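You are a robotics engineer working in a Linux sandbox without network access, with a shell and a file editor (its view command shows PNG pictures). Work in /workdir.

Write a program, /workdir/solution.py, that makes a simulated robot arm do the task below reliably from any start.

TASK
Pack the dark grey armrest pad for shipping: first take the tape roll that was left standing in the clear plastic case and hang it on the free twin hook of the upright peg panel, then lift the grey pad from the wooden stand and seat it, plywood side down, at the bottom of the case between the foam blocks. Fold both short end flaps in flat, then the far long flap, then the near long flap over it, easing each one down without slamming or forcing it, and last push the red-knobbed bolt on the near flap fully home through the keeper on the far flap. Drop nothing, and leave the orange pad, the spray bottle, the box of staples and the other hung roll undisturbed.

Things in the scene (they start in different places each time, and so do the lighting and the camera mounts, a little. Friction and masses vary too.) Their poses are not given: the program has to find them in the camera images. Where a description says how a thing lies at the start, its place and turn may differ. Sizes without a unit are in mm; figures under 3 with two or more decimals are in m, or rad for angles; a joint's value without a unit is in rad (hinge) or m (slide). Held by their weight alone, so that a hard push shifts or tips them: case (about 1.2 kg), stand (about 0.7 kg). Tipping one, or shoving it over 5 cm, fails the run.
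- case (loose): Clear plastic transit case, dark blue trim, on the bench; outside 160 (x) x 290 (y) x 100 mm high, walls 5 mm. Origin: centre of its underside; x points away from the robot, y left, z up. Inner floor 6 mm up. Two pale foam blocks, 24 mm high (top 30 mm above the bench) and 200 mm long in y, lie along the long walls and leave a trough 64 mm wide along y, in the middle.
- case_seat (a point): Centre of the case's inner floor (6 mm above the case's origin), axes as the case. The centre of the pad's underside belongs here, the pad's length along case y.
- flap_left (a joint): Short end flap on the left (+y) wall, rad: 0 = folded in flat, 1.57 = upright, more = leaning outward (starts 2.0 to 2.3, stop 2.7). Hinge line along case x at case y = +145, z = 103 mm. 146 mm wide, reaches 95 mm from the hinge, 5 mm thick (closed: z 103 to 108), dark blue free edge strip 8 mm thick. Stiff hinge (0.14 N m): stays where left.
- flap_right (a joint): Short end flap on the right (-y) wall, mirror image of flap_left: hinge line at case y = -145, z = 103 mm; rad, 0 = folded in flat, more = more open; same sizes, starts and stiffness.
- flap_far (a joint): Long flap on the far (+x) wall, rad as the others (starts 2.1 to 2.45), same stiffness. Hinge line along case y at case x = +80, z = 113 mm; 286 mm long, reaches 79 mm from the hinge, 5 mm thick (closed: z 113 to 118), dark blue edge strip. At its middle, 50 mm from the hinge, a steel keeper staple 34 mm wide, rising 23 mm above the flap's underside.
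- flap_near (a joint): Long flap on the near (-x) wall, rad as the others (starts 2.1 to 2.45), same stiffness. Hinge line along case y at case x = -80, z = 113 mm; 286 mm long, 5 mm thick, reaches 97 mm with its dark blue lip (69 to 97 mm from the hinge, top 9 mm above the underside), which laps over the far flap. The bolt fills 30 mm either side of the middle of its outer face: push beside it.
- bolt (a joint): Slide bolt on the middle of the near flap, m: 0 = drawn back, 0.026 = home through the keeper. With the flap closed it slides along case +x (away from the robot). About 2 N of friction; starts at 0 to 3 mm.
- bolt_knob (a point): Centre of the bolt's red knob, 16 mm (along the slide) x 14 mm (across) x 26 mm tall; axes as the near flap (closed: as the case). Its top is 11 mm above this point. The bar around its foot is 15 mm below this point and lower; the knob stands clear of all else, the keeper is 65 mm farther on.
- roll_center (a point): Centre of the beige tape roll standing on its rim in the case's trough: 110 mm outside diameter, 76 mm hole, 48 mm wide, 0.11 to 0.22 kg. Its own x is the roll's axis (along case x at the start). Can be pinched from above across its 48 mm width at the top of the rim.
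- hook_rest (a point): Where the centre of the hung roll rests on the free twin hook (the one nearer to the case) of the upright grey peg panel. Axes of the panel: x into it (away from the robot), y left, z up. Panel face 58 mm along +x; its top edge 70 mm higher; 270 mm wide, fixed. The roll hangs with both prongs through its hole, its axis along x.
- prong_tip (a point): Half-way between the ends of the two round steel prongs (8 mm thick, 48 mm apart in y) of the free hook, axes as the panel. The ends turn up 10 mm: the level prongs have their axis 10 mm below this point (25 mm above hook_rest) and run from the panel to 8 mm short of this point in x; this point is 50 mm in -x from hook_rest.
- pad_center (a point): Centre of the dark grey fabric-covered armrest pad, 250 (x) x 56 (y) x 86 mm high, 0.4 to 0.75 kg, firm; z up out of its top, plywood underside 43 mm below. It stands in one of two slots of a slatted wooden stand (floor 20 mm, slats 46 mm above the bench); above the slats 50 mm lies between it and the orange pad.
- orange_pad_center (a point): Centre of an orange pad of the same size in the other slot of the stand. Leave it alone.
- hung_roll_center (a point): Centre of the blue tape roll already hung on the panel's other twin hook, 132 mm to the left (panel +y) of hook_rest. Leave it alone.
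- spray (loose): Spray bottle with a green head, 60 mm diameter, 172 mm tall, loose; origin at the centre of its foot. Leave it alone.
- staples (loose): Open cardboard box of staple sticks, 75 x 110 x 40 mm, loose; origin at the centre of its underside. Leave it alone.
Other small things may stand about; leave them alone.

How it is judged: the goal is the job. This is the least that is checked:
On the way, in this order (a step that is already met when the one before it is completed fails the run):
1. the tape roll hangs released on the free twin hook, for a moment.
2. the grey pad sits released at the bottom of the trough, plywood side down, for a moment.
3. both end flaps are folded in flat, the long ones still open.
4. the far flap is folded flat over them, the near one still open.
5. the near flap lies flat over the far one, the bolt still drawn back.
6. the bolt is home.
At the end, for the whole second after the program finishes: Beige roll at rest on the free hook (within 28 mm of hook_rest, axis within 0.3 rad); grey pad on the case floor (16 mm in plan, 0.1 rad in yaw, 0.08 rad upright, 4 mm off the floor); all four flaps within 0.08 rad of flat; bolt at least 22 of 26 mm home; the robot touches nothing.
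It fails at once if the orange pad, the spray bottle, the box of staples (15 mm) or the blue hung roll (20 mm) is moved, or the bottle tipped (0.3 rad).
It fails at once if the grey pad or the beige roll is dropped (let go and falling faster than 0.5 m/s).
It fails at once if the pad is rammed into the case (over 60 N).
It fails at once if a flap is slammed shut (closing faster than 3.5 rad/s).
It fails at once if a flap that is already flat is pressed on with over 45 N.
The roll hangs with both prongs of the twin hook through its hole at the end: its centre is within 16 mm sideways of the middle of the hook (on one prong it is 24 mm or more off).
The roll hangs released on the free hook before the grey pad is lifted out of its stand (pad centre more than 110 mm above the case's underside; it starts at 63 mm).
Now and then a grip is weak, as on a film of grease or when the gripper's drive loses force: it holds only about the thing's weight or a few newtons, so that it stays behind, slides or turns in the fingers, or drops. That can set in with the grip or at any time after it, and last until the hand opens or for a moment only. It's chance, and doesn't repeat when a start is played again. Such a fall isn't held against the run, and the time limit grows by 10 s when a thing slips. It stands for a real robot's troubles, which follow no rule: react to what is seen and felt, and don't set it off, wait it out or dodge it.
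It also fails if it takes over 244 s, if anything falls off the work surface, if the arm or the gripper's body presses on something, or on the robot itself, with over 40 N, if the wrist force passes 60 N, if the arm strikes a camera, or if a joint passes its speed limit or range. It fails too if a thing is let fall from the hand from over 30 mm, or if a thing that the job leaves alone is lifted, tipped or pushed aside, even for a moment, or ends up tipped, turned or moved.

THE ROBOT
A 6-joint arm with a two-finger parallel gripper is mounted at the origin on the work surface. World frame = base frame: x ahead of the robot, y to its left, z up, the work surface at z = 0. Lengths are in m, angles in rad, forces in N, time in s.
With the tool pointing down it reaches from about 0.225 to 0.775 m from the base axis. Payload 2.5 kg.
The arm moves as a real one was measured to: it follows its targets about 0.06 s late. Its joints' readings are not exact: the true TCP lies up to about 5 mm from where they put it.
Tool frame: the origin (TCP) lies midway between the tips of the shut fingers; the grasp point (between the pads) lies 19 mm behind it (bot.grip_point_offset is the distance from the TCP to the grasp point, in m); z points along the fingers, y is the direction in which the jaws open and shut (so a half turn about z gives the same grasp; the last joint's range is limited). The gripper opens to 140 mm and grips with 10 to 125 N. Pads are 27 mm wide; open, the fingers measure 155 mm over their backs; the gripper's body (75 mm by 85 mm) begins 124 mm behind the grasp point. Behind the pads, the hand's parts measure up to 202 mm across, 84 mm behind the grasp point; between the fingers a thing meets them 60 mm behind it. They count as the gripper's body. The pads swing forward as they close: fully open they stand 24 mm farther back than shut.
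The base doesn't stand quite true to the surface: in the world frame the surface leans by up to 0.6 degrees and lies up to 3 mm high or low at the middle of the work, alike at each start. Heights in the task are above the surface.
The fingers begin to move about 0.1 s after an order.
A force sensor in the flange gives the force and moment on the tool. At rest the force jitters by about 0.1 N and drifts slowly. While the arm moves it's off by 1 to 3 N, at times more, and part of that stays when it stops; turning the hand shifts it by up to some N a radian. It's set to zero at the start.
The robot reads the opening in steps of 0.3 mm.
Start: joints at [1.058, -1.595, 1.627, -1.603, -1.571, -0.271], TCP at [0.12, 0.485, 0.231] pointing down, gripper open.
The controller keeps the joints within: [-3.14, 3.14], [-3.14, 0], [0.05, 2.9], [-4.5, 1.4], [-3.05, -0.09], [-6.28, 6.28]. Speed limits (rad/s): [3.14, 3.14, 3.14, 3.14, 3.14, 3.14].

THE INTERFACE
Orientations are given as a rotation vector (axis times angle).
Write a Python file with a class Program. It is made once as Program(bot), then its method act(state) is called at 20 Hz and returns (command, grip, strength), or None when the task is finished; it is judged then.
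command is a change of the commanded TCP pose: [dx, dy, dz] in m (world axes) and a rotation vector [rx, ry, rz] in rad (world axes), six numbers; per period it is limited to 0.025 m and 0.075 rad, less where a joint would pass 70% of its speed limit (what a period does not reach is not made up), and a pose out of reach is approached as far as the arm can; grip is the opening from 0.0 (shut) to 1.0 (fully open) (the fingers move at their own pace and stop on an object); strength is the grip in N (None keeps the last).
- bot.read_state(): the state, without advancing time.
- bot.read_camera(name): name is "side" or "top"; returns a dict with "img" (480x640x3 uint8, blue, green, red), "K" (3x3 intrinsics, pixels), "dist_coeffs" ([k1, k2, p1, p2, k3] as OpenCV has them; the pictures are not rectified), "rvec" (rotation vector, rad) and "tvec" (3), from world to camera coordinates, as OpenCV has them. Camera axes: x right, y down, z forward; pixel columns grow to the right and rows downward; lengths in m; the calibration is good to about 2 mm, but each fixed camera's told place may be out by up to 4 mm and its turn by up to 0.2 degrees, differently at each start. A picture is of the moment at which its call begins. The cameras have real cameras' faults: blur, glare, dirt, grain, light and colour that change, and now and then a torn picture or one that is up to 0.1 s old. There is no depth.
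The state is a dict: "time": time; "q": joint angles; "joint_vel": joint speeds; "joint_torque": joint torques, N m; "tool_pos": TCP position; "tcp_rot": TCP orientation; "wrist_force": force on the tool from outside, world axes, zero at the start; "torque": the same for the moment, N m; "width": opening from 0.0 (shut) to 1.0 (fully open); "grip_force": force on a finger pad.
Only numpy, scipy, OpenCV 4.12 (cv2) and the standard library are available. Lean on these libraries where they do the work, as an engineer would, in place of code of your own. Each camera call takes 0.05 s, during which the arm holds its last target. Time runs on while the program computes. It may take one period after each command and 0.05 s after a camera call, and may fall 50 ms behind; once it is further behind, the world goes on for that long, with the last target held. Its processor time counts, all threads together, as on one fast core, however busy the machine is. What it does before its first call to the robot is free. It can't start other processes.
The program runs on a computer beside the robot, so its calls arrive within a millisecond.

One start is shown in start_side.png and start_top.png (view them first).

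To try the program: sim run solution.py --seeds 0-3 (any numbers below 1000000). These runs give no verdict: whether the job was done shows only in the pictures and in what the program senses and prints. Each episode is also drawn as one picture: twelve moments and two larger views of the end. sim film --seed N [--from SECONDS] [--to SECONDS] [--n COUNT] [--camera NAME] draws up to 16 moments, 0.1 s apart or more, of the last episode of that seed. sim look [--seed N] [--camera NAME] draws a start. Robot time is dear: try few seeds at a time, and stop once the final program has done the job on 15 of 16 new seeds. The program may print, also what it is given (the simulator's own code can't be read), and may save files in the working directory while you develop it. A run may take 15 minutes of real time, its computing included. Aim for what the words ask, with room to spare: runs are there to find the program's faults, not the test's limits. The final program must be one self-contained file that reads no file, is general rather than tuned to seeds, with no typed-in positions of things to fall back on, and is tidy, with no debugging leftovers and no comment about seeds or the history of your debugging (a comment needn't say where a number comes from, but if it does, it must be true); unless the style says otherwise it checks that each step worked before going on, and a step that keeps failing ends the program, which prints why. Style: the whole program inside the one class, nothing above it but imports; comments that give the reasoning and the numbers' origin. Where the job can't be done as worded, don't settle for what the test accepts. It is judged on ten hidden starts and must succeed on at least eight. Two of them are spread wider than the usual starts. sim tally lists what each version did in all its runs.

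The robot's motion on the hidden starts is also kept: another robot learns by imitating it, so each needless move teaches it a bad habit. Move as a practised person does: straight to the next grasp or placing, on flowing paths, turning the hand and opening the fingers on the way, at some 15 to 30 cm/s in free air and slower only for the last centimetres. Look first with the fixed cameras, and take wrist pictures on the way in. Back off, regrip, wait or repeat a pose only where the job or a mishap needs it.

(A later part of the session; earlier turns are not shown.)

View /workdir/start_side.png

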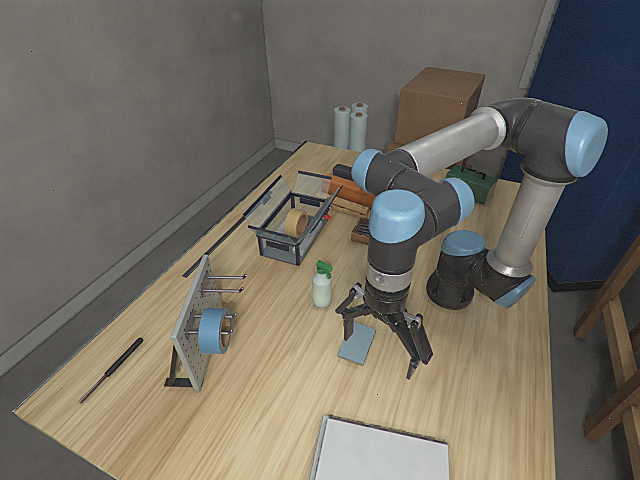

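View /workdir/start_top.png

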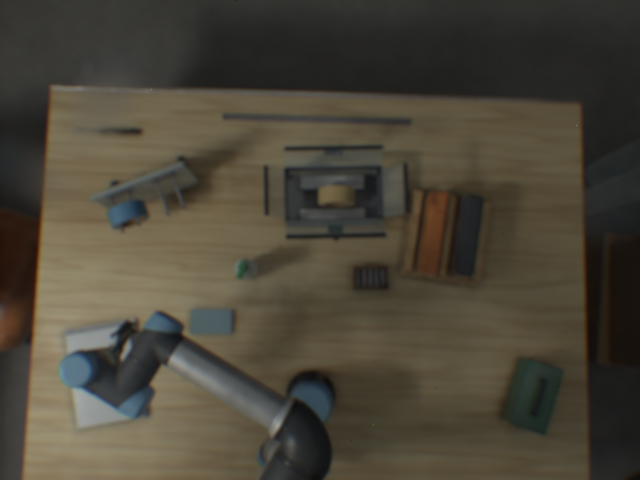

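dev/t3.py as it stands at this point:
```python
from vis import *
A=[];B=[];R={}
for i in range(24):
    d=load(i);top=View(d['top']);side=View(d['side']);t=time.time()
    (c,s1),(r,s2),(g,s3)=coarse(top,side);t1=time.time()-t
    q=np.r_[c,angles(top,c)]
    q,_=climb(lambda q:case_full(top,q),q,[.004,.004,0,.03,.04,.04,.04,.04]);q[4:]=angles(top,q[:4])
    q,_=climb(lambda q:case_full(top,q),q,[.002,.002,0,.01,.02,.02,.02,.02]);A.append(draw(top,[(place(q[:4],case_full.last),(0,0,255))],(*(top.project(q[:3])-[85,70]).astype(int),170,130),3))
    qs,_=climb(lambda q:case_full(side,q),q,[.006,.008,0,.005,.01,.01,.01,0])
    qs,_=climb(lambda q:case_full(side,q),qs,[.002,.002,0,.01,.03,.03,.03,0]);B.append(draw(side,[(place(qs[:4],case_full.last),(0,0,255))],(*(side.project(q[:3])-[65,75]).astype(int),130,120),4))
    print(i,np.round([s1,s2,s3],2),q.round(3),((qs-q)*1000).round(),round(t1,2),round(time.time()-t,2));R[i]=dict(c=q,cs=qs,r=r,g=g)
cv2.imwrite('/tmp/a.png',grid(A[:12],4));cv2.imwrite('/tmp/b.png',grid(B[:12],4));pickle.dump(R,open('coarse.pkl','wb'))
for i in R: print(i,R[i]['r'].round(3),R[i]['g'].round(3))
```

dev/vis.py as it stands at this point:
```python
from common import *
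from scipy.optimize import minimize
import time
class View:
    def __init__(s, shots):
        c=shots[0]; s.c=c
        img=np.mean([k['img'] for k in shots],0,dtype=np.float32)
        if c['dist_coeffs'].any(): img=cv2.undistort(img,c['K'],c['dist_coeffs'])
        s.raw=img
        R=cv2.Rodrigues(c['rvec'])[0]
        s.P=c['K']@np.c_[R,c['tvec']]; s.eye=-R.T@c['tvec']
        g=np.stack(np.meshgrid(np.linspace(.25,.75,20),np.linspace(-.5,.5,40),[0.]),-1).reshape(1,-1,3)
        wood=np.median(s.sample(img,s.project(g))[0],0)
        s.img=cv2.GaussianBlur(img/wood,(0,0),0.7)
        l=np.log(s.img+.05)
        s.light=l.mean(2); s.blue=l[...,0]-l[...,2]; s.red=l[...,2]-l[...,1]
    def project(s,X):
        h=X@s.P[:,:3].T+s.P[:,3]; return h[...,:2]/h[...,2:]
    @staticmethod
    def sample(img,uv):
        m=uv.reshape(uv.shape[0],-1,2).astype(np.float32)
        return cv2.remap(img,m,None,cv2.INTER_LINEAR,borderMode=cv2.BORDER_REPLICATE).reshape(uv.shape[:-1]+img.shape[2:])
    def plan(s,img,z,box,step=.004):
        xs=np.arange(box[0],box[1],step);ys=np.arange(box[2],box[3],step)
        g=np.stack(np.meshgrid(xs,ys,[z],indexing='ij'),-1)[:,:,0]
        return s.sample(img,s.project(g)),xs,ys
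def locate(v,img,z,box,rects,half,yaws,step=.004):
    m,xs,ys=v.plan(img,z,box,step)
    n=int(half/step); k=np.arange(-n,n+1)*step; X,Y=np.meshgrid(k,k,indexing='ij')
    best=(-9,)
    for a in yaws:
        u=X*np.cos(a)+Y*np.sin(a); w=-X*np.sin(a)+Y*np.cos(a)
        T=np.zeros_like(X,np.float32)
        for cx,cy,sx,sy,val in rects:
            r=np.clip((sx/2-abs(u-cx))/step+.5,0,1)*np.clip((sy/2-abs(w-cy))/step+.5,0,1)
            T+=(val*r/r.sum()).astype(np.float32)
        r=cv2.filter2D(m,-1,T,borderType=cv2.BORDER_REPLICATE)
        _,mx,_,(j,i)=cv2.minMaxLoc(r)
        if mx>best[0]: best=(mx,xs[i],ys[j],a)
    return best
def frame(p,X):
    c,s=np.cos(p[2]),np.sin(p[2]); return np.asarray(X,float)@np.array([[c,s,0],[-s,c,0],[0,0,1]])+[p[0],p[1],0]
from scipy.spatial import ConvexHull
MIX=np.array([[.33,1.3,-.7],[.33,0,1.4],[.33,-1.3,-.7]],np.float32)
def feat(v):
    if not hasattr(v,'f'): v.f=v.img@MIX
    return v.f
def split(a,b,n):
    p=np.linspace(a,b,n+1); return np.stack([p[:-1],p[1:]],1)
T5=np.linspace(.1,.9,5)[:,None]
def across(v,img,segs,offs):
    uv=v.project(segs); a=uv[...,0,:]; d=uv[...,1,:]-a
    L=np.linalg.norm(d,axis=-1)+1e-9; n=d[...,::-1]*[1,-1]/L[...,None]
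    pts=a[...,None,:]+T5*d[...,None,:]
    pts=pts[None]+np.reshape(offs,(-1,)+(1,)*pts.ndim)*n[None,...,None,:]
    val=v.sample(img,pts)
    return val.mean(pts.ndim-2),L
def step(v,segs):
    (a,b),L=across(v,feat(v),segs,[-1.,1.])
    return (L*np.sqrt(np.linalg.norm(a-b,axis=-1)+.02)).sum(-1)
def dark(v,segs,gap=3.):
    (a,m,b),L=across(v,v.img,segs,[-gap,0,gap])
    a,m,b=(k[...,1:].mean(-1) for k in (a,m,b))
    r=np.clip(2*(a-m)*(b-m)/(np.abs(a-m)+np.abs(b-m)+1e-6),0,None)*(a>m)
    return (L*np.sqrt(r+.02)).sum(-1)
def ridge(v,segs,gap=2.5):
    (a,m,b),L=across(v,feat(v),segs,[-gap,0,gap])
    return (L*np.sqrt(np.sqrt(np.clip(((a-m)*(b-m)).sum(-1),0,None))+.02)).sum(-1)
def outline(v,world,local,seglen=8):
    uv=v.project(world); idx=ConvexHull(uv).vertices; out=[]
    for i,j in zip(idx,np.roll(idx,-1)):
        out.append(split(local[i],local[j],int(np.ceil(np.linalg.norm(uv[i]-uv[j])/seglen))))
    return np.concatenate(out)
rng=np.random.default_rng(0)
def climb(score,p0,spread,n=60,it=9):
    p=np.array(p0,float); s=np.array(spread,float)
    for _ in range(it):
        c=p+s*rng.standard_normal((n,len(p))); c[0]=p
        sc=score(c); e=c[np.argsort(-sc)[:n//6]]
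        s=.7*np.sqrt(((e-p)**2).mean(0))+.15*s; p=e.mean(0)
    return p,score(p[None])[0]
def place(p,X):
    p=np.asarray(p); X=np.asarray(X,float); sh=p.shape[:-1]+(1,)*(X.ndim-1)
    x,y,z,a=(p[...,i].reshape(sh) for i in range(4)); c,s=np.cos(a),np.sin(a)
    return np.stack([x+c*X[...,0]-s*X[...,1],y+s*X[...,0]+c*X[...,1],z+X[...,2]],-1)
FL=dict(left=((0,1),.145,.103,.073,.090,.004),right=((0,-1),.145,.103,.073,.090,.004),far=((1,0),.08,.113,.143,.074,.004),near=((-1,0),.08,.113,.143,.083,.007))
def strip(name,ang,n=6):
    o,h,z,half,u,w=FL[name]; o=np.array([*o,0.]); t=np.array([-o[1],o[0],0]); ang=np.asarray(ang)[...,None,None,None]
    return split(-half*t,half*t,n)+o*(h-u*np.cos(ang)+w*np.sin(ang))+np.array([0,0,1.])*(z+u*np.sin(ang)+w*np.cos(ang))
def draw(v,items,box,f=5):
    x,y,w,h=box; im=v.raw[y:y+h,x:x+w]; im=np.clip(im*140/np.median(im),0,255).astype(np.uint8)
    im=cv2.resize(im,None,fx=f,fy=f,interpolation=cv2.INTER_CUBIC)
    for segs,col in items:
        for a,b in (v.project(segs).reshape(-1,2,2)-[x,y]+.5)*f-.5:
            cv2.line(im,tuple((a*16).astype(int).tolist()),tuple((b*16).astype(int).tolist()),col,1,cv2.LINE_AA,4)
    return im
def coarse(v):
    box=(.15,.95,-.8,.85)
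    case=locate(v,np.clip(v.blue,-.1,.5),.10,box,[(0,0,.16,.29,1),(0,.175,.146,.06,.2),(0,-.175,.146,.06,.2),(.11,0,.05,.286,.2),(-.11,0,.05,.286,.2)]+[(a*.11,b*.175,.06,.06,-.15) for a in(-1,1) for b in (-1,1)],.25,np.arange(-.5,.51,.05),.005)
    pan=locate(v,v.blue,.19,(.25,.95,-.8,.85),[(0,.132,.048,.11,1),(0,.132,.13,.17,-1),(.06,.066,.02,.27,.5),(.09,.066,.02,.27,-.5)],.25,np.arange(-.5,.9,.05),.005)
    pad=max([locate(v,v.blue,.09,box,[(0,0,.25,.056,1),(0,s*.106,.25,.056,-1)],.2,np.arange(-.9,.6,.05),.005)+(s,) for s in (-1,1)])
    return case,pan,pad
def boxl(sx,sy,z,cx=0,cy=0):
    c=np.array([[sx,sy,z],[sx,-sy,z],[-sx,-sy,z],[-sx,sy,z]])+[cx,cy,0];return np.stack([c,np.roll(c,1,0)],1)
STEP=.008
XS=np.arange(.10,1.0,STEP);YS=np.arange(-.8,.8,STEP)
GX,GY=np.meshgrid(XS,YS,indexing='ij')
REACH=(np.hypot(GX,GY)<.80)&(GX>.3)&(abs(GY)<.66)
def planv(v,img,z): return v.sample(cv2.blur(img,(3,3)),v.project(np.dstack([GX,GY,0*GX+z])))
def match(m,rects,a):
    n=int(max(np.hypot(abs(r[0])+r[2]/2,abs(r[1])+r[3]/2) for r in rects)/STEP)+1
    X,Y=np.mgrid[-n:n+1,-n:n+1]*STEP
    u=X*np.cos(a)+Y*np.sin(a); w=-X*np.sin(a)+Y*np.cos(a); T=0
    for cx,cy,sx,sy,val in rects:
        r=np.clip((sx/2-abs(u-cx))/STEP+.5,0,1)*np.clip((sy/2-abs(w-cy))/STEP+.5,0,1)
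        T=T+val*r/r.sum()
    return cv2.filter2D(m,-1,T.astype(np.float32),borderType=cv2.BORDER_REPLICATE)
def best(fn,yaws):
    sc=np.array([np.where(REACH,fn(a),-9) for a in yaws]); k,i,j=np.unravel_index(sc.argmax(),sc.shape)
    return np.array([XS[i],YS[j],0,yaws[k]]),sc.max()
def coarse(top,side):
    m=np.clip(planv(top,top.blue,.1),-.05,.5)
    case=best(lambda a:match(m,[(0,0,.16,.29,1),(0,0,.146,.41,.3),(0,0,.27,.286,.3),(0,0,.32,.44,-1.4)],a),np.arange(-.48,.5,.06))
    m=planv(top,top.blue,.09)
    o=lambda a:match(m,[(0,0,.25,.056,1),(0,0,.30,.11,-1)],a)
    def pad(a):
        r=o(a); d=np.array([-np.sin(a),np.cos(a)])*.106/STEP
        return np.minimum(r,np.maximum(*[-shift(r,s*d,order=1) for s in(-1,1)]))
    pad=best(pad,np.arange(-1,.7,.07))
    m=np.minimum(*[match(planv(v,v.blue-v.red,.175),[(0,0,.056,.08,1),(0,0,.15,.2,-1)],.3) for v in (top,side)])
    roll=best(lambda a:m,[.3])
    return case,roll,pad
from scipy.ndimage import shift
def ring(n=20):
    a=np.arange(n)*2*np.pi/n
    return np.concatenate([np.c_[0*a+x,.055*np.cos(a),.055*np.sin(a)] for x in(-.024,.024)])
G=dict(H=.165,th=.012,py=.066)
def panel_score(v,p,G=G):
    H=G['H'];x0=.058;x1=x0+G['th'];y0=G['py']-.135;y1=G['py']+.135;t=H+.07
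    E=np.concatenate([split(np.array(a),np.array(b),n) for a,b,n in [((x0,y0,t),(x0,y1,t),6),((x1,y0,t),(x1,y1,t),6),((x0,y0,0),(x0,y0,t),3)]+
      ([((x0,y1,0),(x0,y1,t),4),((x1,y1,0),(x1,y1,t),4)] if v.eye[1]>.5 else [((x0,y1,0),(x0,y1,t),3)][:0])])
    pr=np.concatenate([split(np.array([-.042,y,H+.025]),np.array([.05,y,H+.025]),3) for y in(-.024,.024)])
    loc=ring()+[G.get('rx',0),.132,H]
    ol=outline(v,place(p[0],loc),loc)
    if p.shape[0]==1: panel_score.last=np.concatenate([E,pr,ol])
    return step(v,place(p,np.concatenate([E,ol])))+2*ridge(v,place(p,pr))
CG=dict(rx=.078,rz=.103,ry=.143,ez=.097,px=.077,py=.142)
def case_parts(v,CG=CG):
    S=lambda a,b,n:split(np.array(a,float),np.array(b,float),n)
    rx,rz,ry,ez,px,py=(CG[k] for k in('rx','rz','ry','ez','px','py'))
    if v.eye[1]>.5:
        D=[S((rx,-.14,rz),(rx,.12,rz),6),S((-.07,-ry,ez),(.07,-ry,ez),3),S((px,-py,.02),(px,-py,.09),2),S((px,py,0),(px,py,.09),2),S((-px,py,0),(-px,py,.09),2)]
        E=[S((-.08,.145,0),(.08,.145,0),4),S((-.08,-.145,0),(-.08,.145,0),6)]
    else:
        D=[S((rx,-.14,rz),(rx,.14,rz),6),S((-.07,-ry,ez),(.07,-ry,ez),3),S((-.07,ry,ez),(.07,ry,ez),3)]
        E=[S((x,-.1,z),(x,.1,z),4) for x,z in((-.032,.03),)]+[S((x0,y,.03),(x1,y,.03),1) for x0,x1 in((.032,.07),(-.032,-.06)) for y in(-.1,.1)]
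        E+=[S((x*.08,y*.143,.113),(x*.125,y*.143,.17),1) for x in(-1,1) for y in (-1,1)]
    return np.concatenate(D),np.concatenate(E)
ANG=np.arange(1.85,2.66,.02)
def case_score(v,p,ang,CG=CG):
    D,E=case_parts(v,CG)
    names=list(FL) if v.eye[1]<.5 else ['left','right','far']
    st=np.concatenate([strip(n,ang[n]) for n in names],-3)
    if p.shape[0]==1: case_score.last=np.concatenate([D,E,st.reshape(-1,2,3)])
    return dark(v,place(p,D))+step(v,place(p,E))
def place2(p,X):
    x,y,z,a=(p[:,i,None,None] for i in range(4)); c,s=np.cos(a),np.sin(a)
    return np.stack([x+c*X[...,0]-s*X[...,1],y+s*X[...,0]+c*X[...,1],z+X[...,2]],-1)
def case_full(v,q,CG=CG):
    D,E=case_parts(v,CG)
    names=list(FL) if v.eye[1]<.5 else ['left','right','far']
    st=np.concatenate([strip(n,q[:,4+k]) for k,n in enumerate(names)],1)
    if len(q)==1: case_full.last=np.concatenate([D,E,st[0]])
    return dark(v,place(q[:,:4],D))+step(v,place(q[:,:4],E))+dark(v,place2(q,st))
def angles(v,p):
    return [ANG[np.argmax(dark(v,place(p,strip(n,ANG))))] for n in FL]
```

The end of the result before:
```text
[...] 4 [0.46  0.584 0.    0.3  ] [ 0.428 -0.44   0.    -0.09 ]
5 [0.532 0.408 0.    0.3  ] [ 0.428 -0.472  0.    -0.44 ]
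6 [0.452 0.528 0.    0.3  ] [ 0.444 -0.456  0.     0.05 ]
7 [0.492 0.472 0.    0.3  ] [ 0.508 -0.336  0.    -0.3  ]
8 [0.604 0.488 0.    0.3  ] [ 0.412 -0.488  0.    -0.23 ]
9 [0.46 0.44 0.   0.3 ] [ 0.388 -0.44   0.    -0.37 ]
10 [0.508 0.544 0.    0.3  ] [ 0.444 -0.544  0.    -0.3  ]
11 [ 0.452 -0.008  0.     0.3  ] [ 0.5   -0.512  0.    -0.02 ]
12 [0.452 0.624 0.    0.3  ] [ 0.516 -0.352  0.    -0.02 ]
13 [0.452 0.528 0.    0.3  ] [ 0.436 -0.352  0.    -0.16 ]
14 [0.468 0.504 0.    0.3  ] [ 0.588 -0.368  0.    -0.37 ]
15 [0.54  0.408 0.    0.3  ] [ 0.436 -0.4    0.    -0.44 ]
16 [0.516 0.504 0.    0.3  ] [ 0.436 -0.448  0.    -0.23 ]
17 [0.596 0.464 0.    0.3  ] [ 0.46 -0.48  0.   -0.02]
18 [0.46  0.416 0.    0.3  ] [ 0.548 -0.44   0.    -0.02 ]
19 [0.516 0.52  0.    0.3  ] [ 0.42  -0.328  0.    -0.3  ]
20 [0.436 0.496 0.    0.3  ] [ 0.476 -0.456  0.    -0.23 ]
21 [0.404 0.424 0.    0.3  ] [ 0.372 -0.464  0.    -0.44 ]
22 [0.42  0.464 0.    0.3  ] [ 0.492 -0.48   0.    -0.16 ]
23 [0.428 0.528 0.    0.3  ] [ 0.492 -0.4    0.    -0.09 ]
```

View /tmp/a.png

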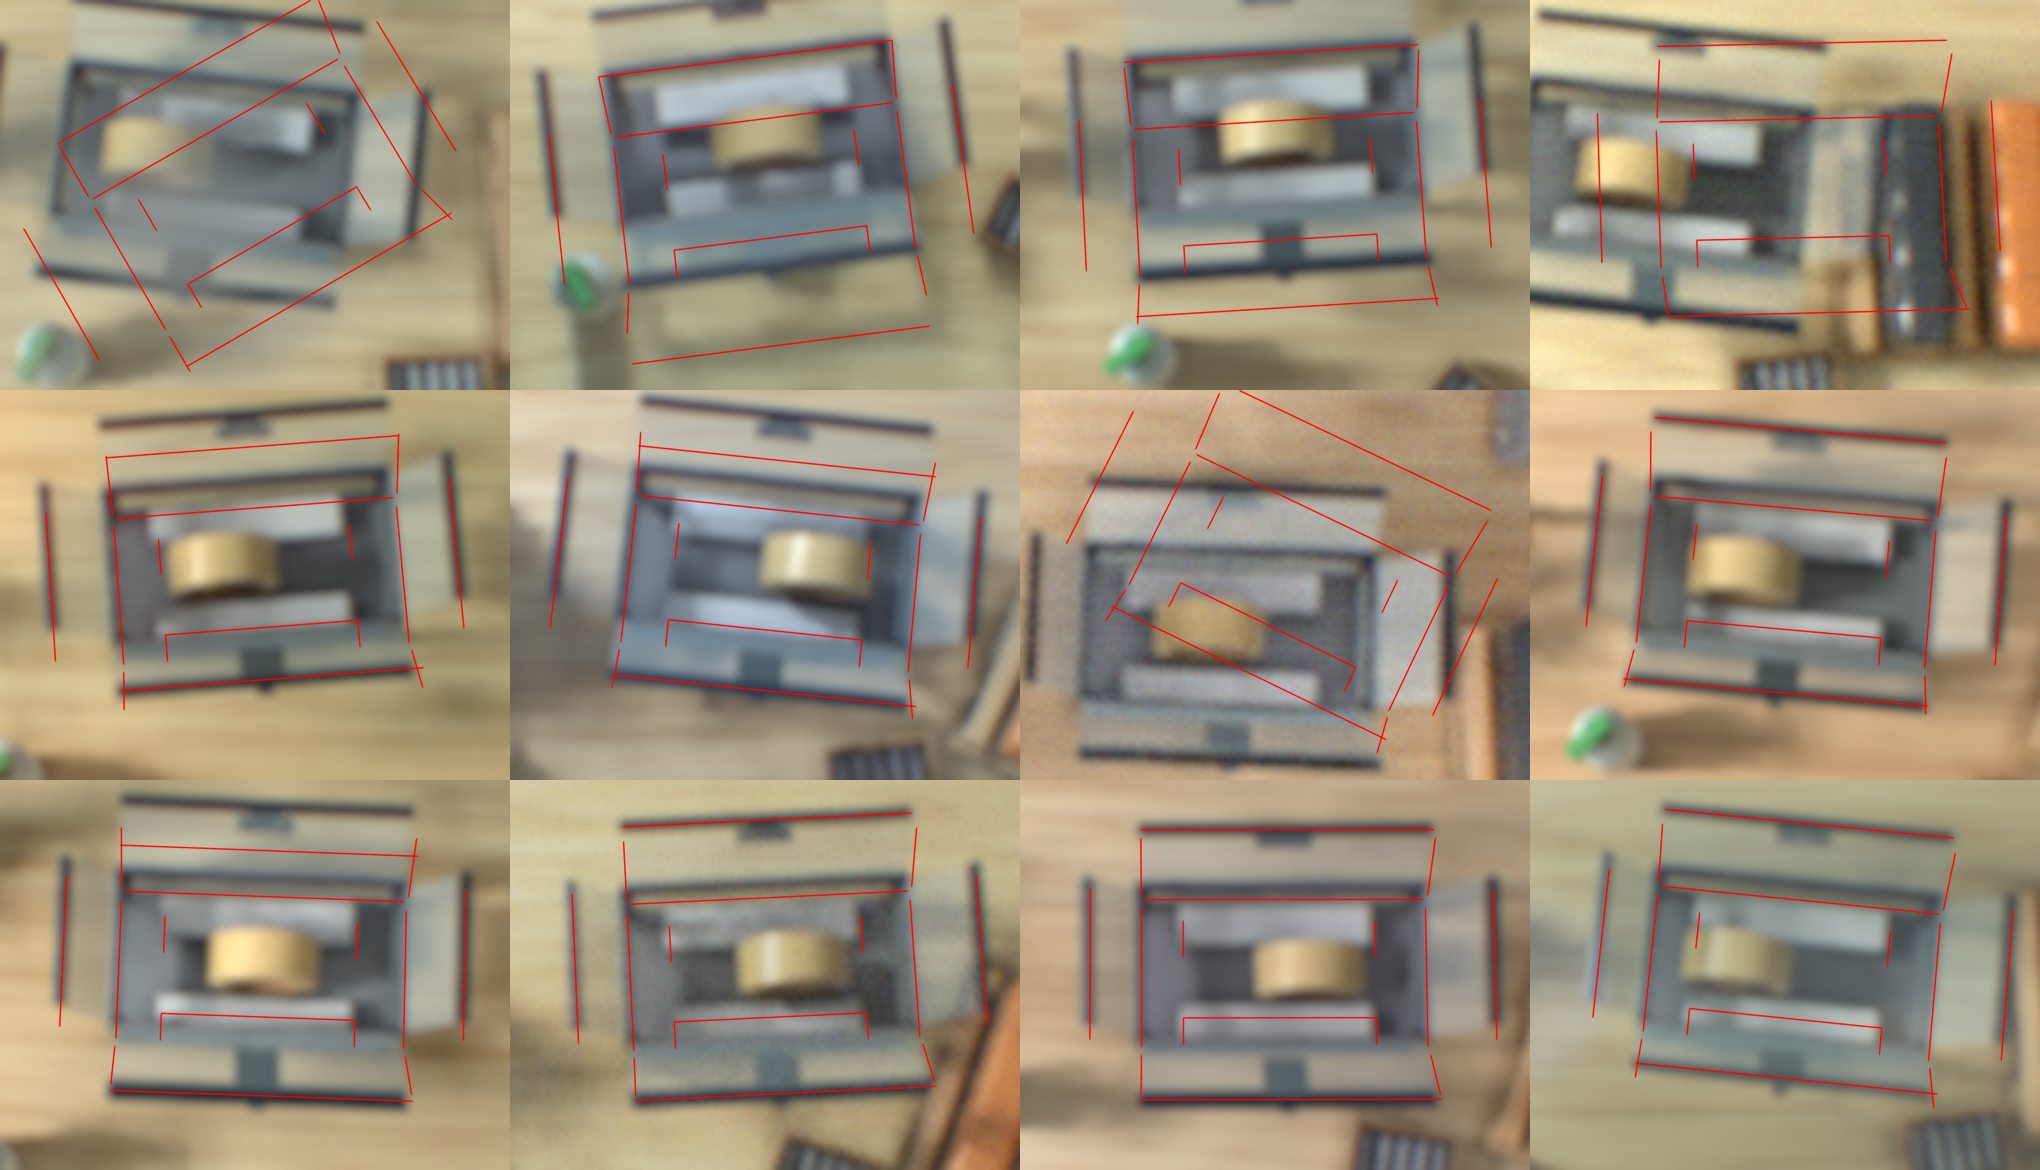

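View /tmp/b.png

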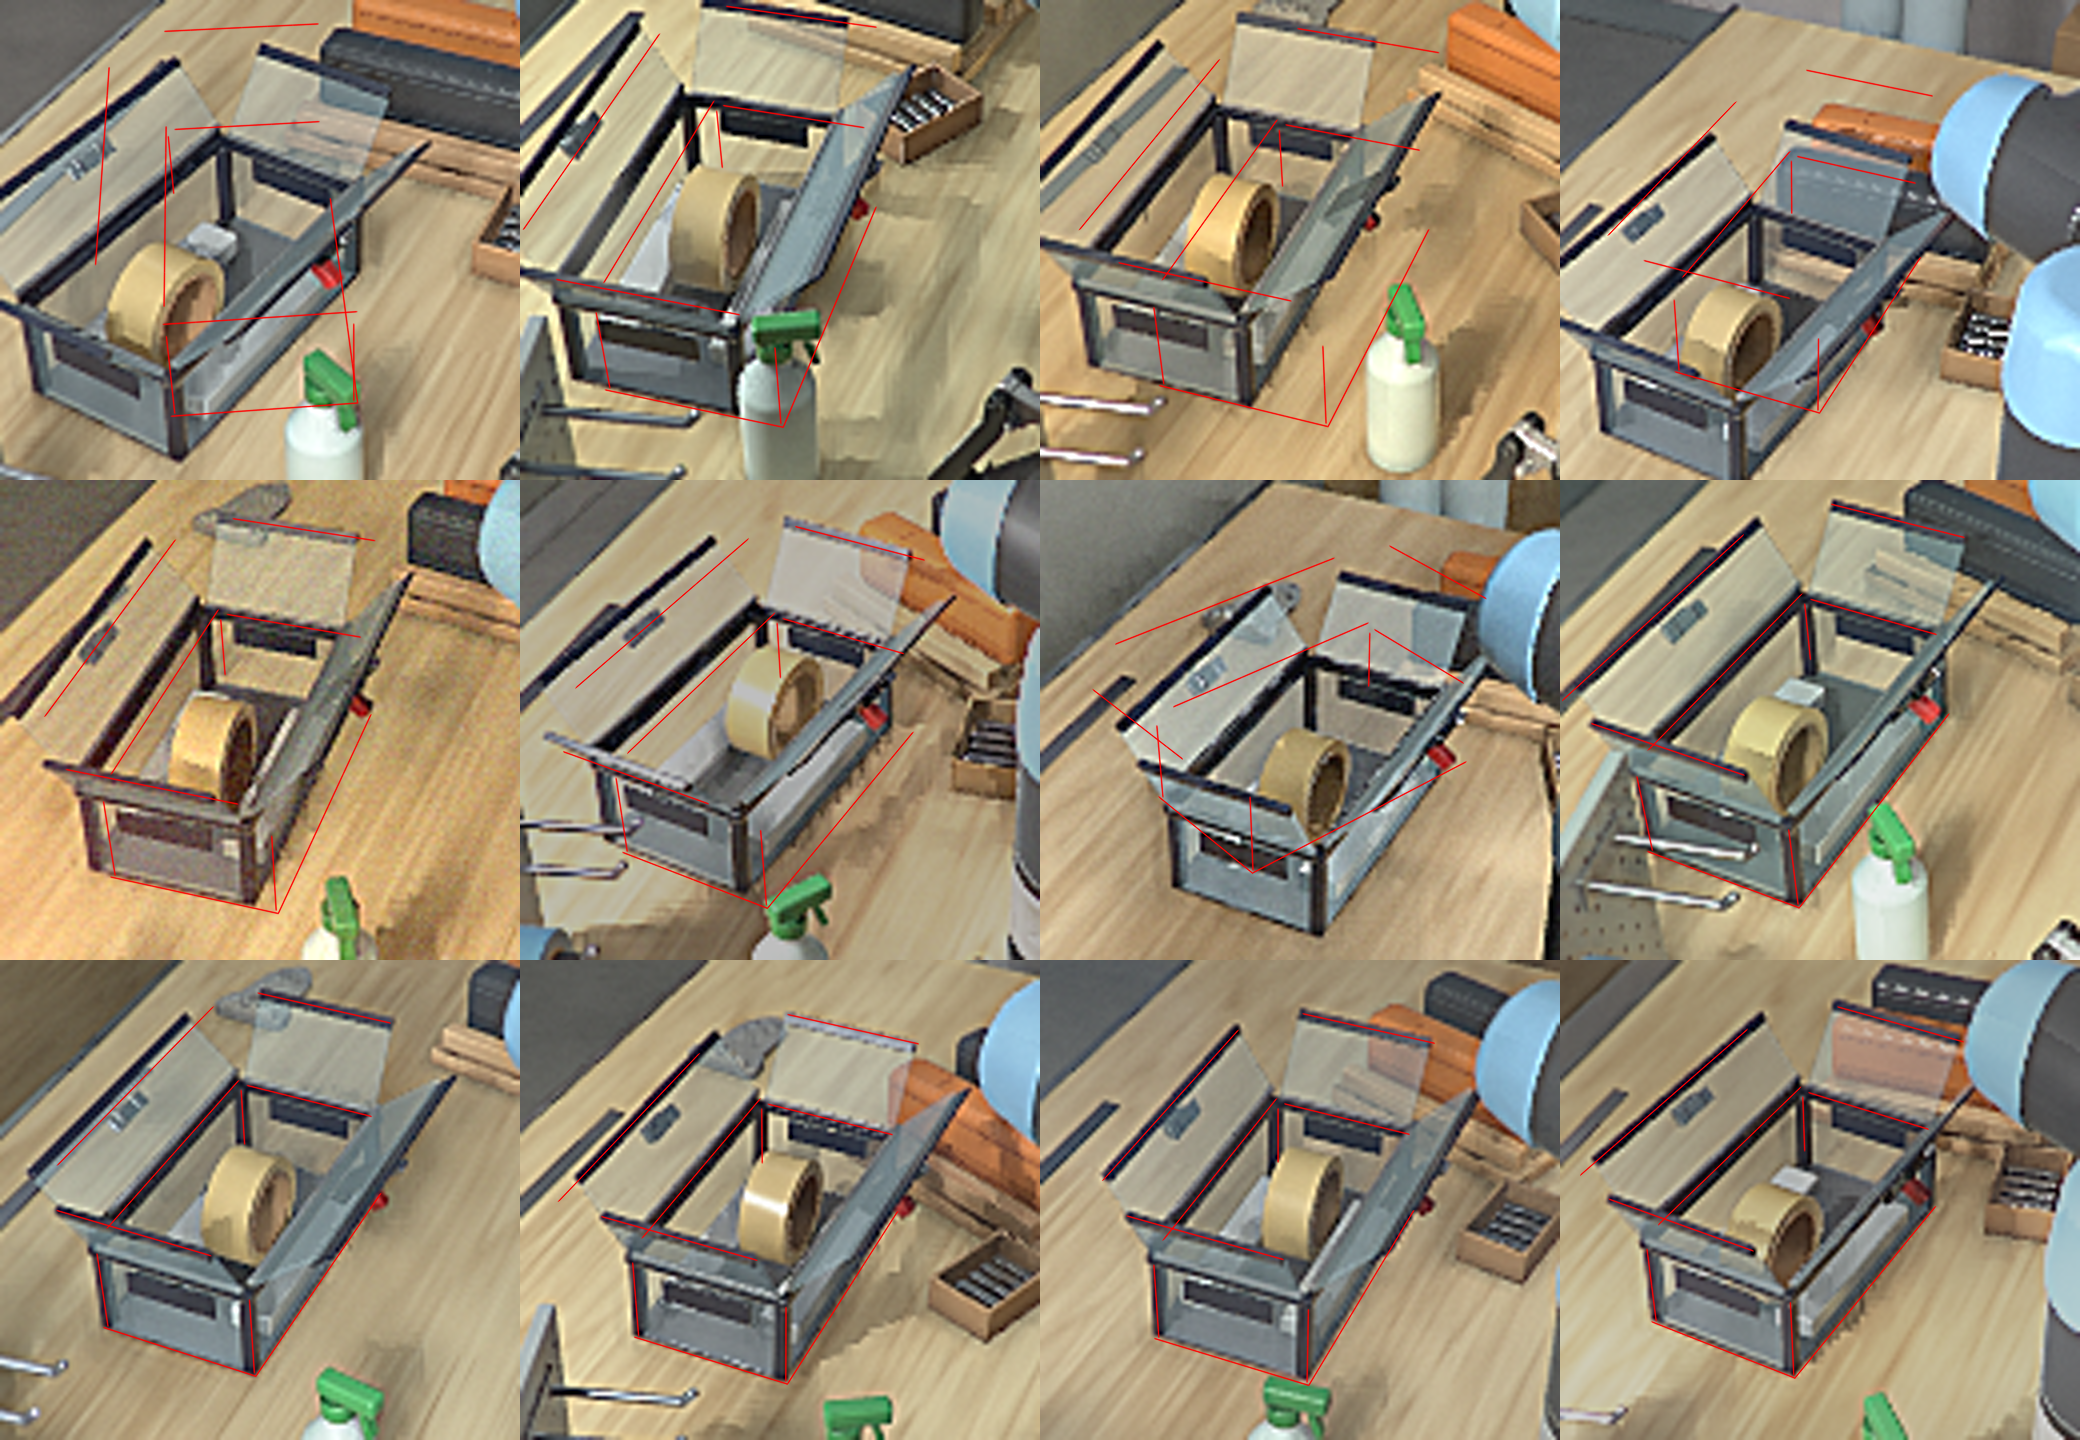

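```bash
cd /workdir/dev; python3 - <<'E'
s=open('vis.py').read()
s=s.replace("[(0,0,.16,.29,1),(0,0,.146,.41,.3),(0,0,.27,.286,.3),(0,0,.32,.44,-1.4)]","[(0,0,.16,.29,1),(0,.175,.146,.06,.2),(0,-.175,.146,.06,.2),(.11,0,.05,.286,.2),(-.11,0,.05,.286,.2)]+[(i*.11,j*.175,.06,.06,-.2) for i in(-1,1) for j in (-1,1)]")
s=s.replace("import time\n","import time\ncv2.setNumThreads(1)\n")
open('vis.py','w').write(s)
E
OMP_NUM_THREADS=1 python3 t3.py | head -24
```

View /tmp/a.png

View /tmp/b.png

```text
0 [0.42 0.51 0.2 ] [ 0.612  0.074  0.    -0.12   2.286  2.238  1.998  2.473] [-18.   7.   0.  -0. -39. -21. 120.   0.] 0.78 1.18
1 [0.42 0.72 0.2 ] [0.53  0.097 0.    0.227 1.934 2.281 2.649 2.003] [ 26. -20.   0. -68. -35.  -4. -18.   0.] 0.77 1.16
2 [0.44 0.59 0.2 ] [0.61  0.015 0.    0.087 2.023 2.162 2.475 2.416] [  3.  -1.   0.  -9.  70. -54. -61.   0.] 0.77 1.15
3 [0.36 0.71 0.19] [ 0.567 -0.096  0.    -0.101  2.187  2.246  2.255  2.406] [  1.   9.   0.   1. -27.   1. -81.  -0.] 0.78 1.16
4 [0.42 0.52 0.21] [ 0.59  -0.04   0.     0.087  2.222  2.03   2.224  2.221] [  1.  13.   0.   1. -54.  -6. -28.   0.] 0.77 1.1
5 [0.35 0.6  0.18] [ 0.568 -0.068  0.    -0.121  2.203  2.129  2.254  2.285] [ 2.  1.  0.  2. 34. -9.  8.  0.] 0.77 1.17
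6 [0.49 0.78 0.19] [ 0.552 -0.148  0.    -0.029  2.111  2.212  2.133  2.282] [ -0.   5.   0.  -6. -32.  86.  10.   0.] 0.78 1.16
7 [0.45 0.71 0.21] [ 0.584  0.015  0.    -0.063  1.948  2.275  1.978  2.313] [ -4.   3.   0.  -6.  35. -43. 172.   0.] 0.77 1.16
8 [0.4  0.69 0.2 ] [ 0.601 -0.049  0.    -0.011  2.079  2.069  2.334  2.464] [  -2.   -2.    0.   -4.    7. -107.   -2.    0.] 0.72 1.05
9 [0.27 0.68 0.18] [ 0.565 -0.112  0.     0.021  2.049  2.209  2.521  2.175] [  3.  12.   0.   2.  33. -13. 184.  -0.] 0.74 1.14
10 [0.38 0.58 0.2 ] [ 0.555 -0.118  0.     0.027  2.086  2.137  1.92   2.495] [-12.  13.   0.   3. -29.  67. 125.  -0.] 0.77 1.16
11 [0.34 0.21 0.13] [ 0.543 -0.103  0.    -0.111  1.998  2.281  2.026  2.188] [ 4.  2.  0. -2. 38. 57. 88.  0.] 0.79 1.18
12 [0.37 0.72 0.19] [ 0.581  0.069  0.    -0.078  2.271  2.012  2.263  2.251] [  2.   2.   0.   5. 122. -48.  24.  -0.] 0.79 1.19
13 [0.42 0.62 0.19] [ 0.639  0.023  0.    -0.052  2.074  2.023  2.287  2.413] [ -10.    1.    0.   -6.   19. -101.  129.    0.] 0.77 1.17
14 [0.39 0.58 0.19] [0.63  0.025 0.    0.084 2.067 2.178 2.016 2.403] [ -9.  -1.   0.   0. -23.   3. 204.  -0.] 0.78 1.18
15 [0.35 0.7  0.18] [ 0.583 -0.027  0.    -0.113  2.039  2.003  2.176  2.289] [  -4.    1.    0.   -0.   35. -115.   16.   -0.] 0.77 1.19
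16 [0.29 0.63 0.18] [ 0.535 -0.127  0.    -0.039  2.275  2.232  2.302  2.228] [  9.   4.   0.   5.  81. -20.   4.  -0.] 0.76 1.16
17 [0.4  0.64 0.18] [ 0.585  0.022  0.    -0.03   2.074  2.167  2.137  2.418] [ 4. -7.  0. -4. -3. 11. 91.  0.] 0.77 1.18
18 [0.31 0.66 0.16] [ 0.621 -0.032  0.    -0.103  1.937  2.083  2.302  2.16 ] [  -2.    3.    0.    5.   60. -125.   -7.    0.] 0.78 1.2
19 [0.42 0.59 0.2 ] [ 0.562  0.02   0.    -0.102  2.274  2.192  2.221  2.134] [  5.  -2.   0.   0. -43.  24. -17.  -0.] 0.77 1.16
20 [0.41 0.64 0.21] [ 0.563 -0.057  0.     0.005  2.052  2.172  2.133  2.301] [  5.   5.   0.   3. -10.  52.  -8.  -0.] 0.77 1.15
21 [0.37 0.63 0.22] [ 0.642 -0.106  0.    -0.101  2.069  2.133  1.877  2.326] [-26.   3.   0.   1. -29.  16. 211.  -0.] 0.8 1.19
22 [0.4  0.72 0.2 ] [ 0.557 -0.104  0.     0.032  2.059  1.999  2.242  2.352] [  -3.    7.    0.   -2.  -46. -148.  -13.    0.] 0.72 1.11
23 [0.34 0.53 0.2 ] [ 0.639 -0.039  0.    -0.097  2.168  2.184  2.164  2.398] [ -6.  10.   0.   5. -40. 155. -30.  -0.] 0.78 1.19
```

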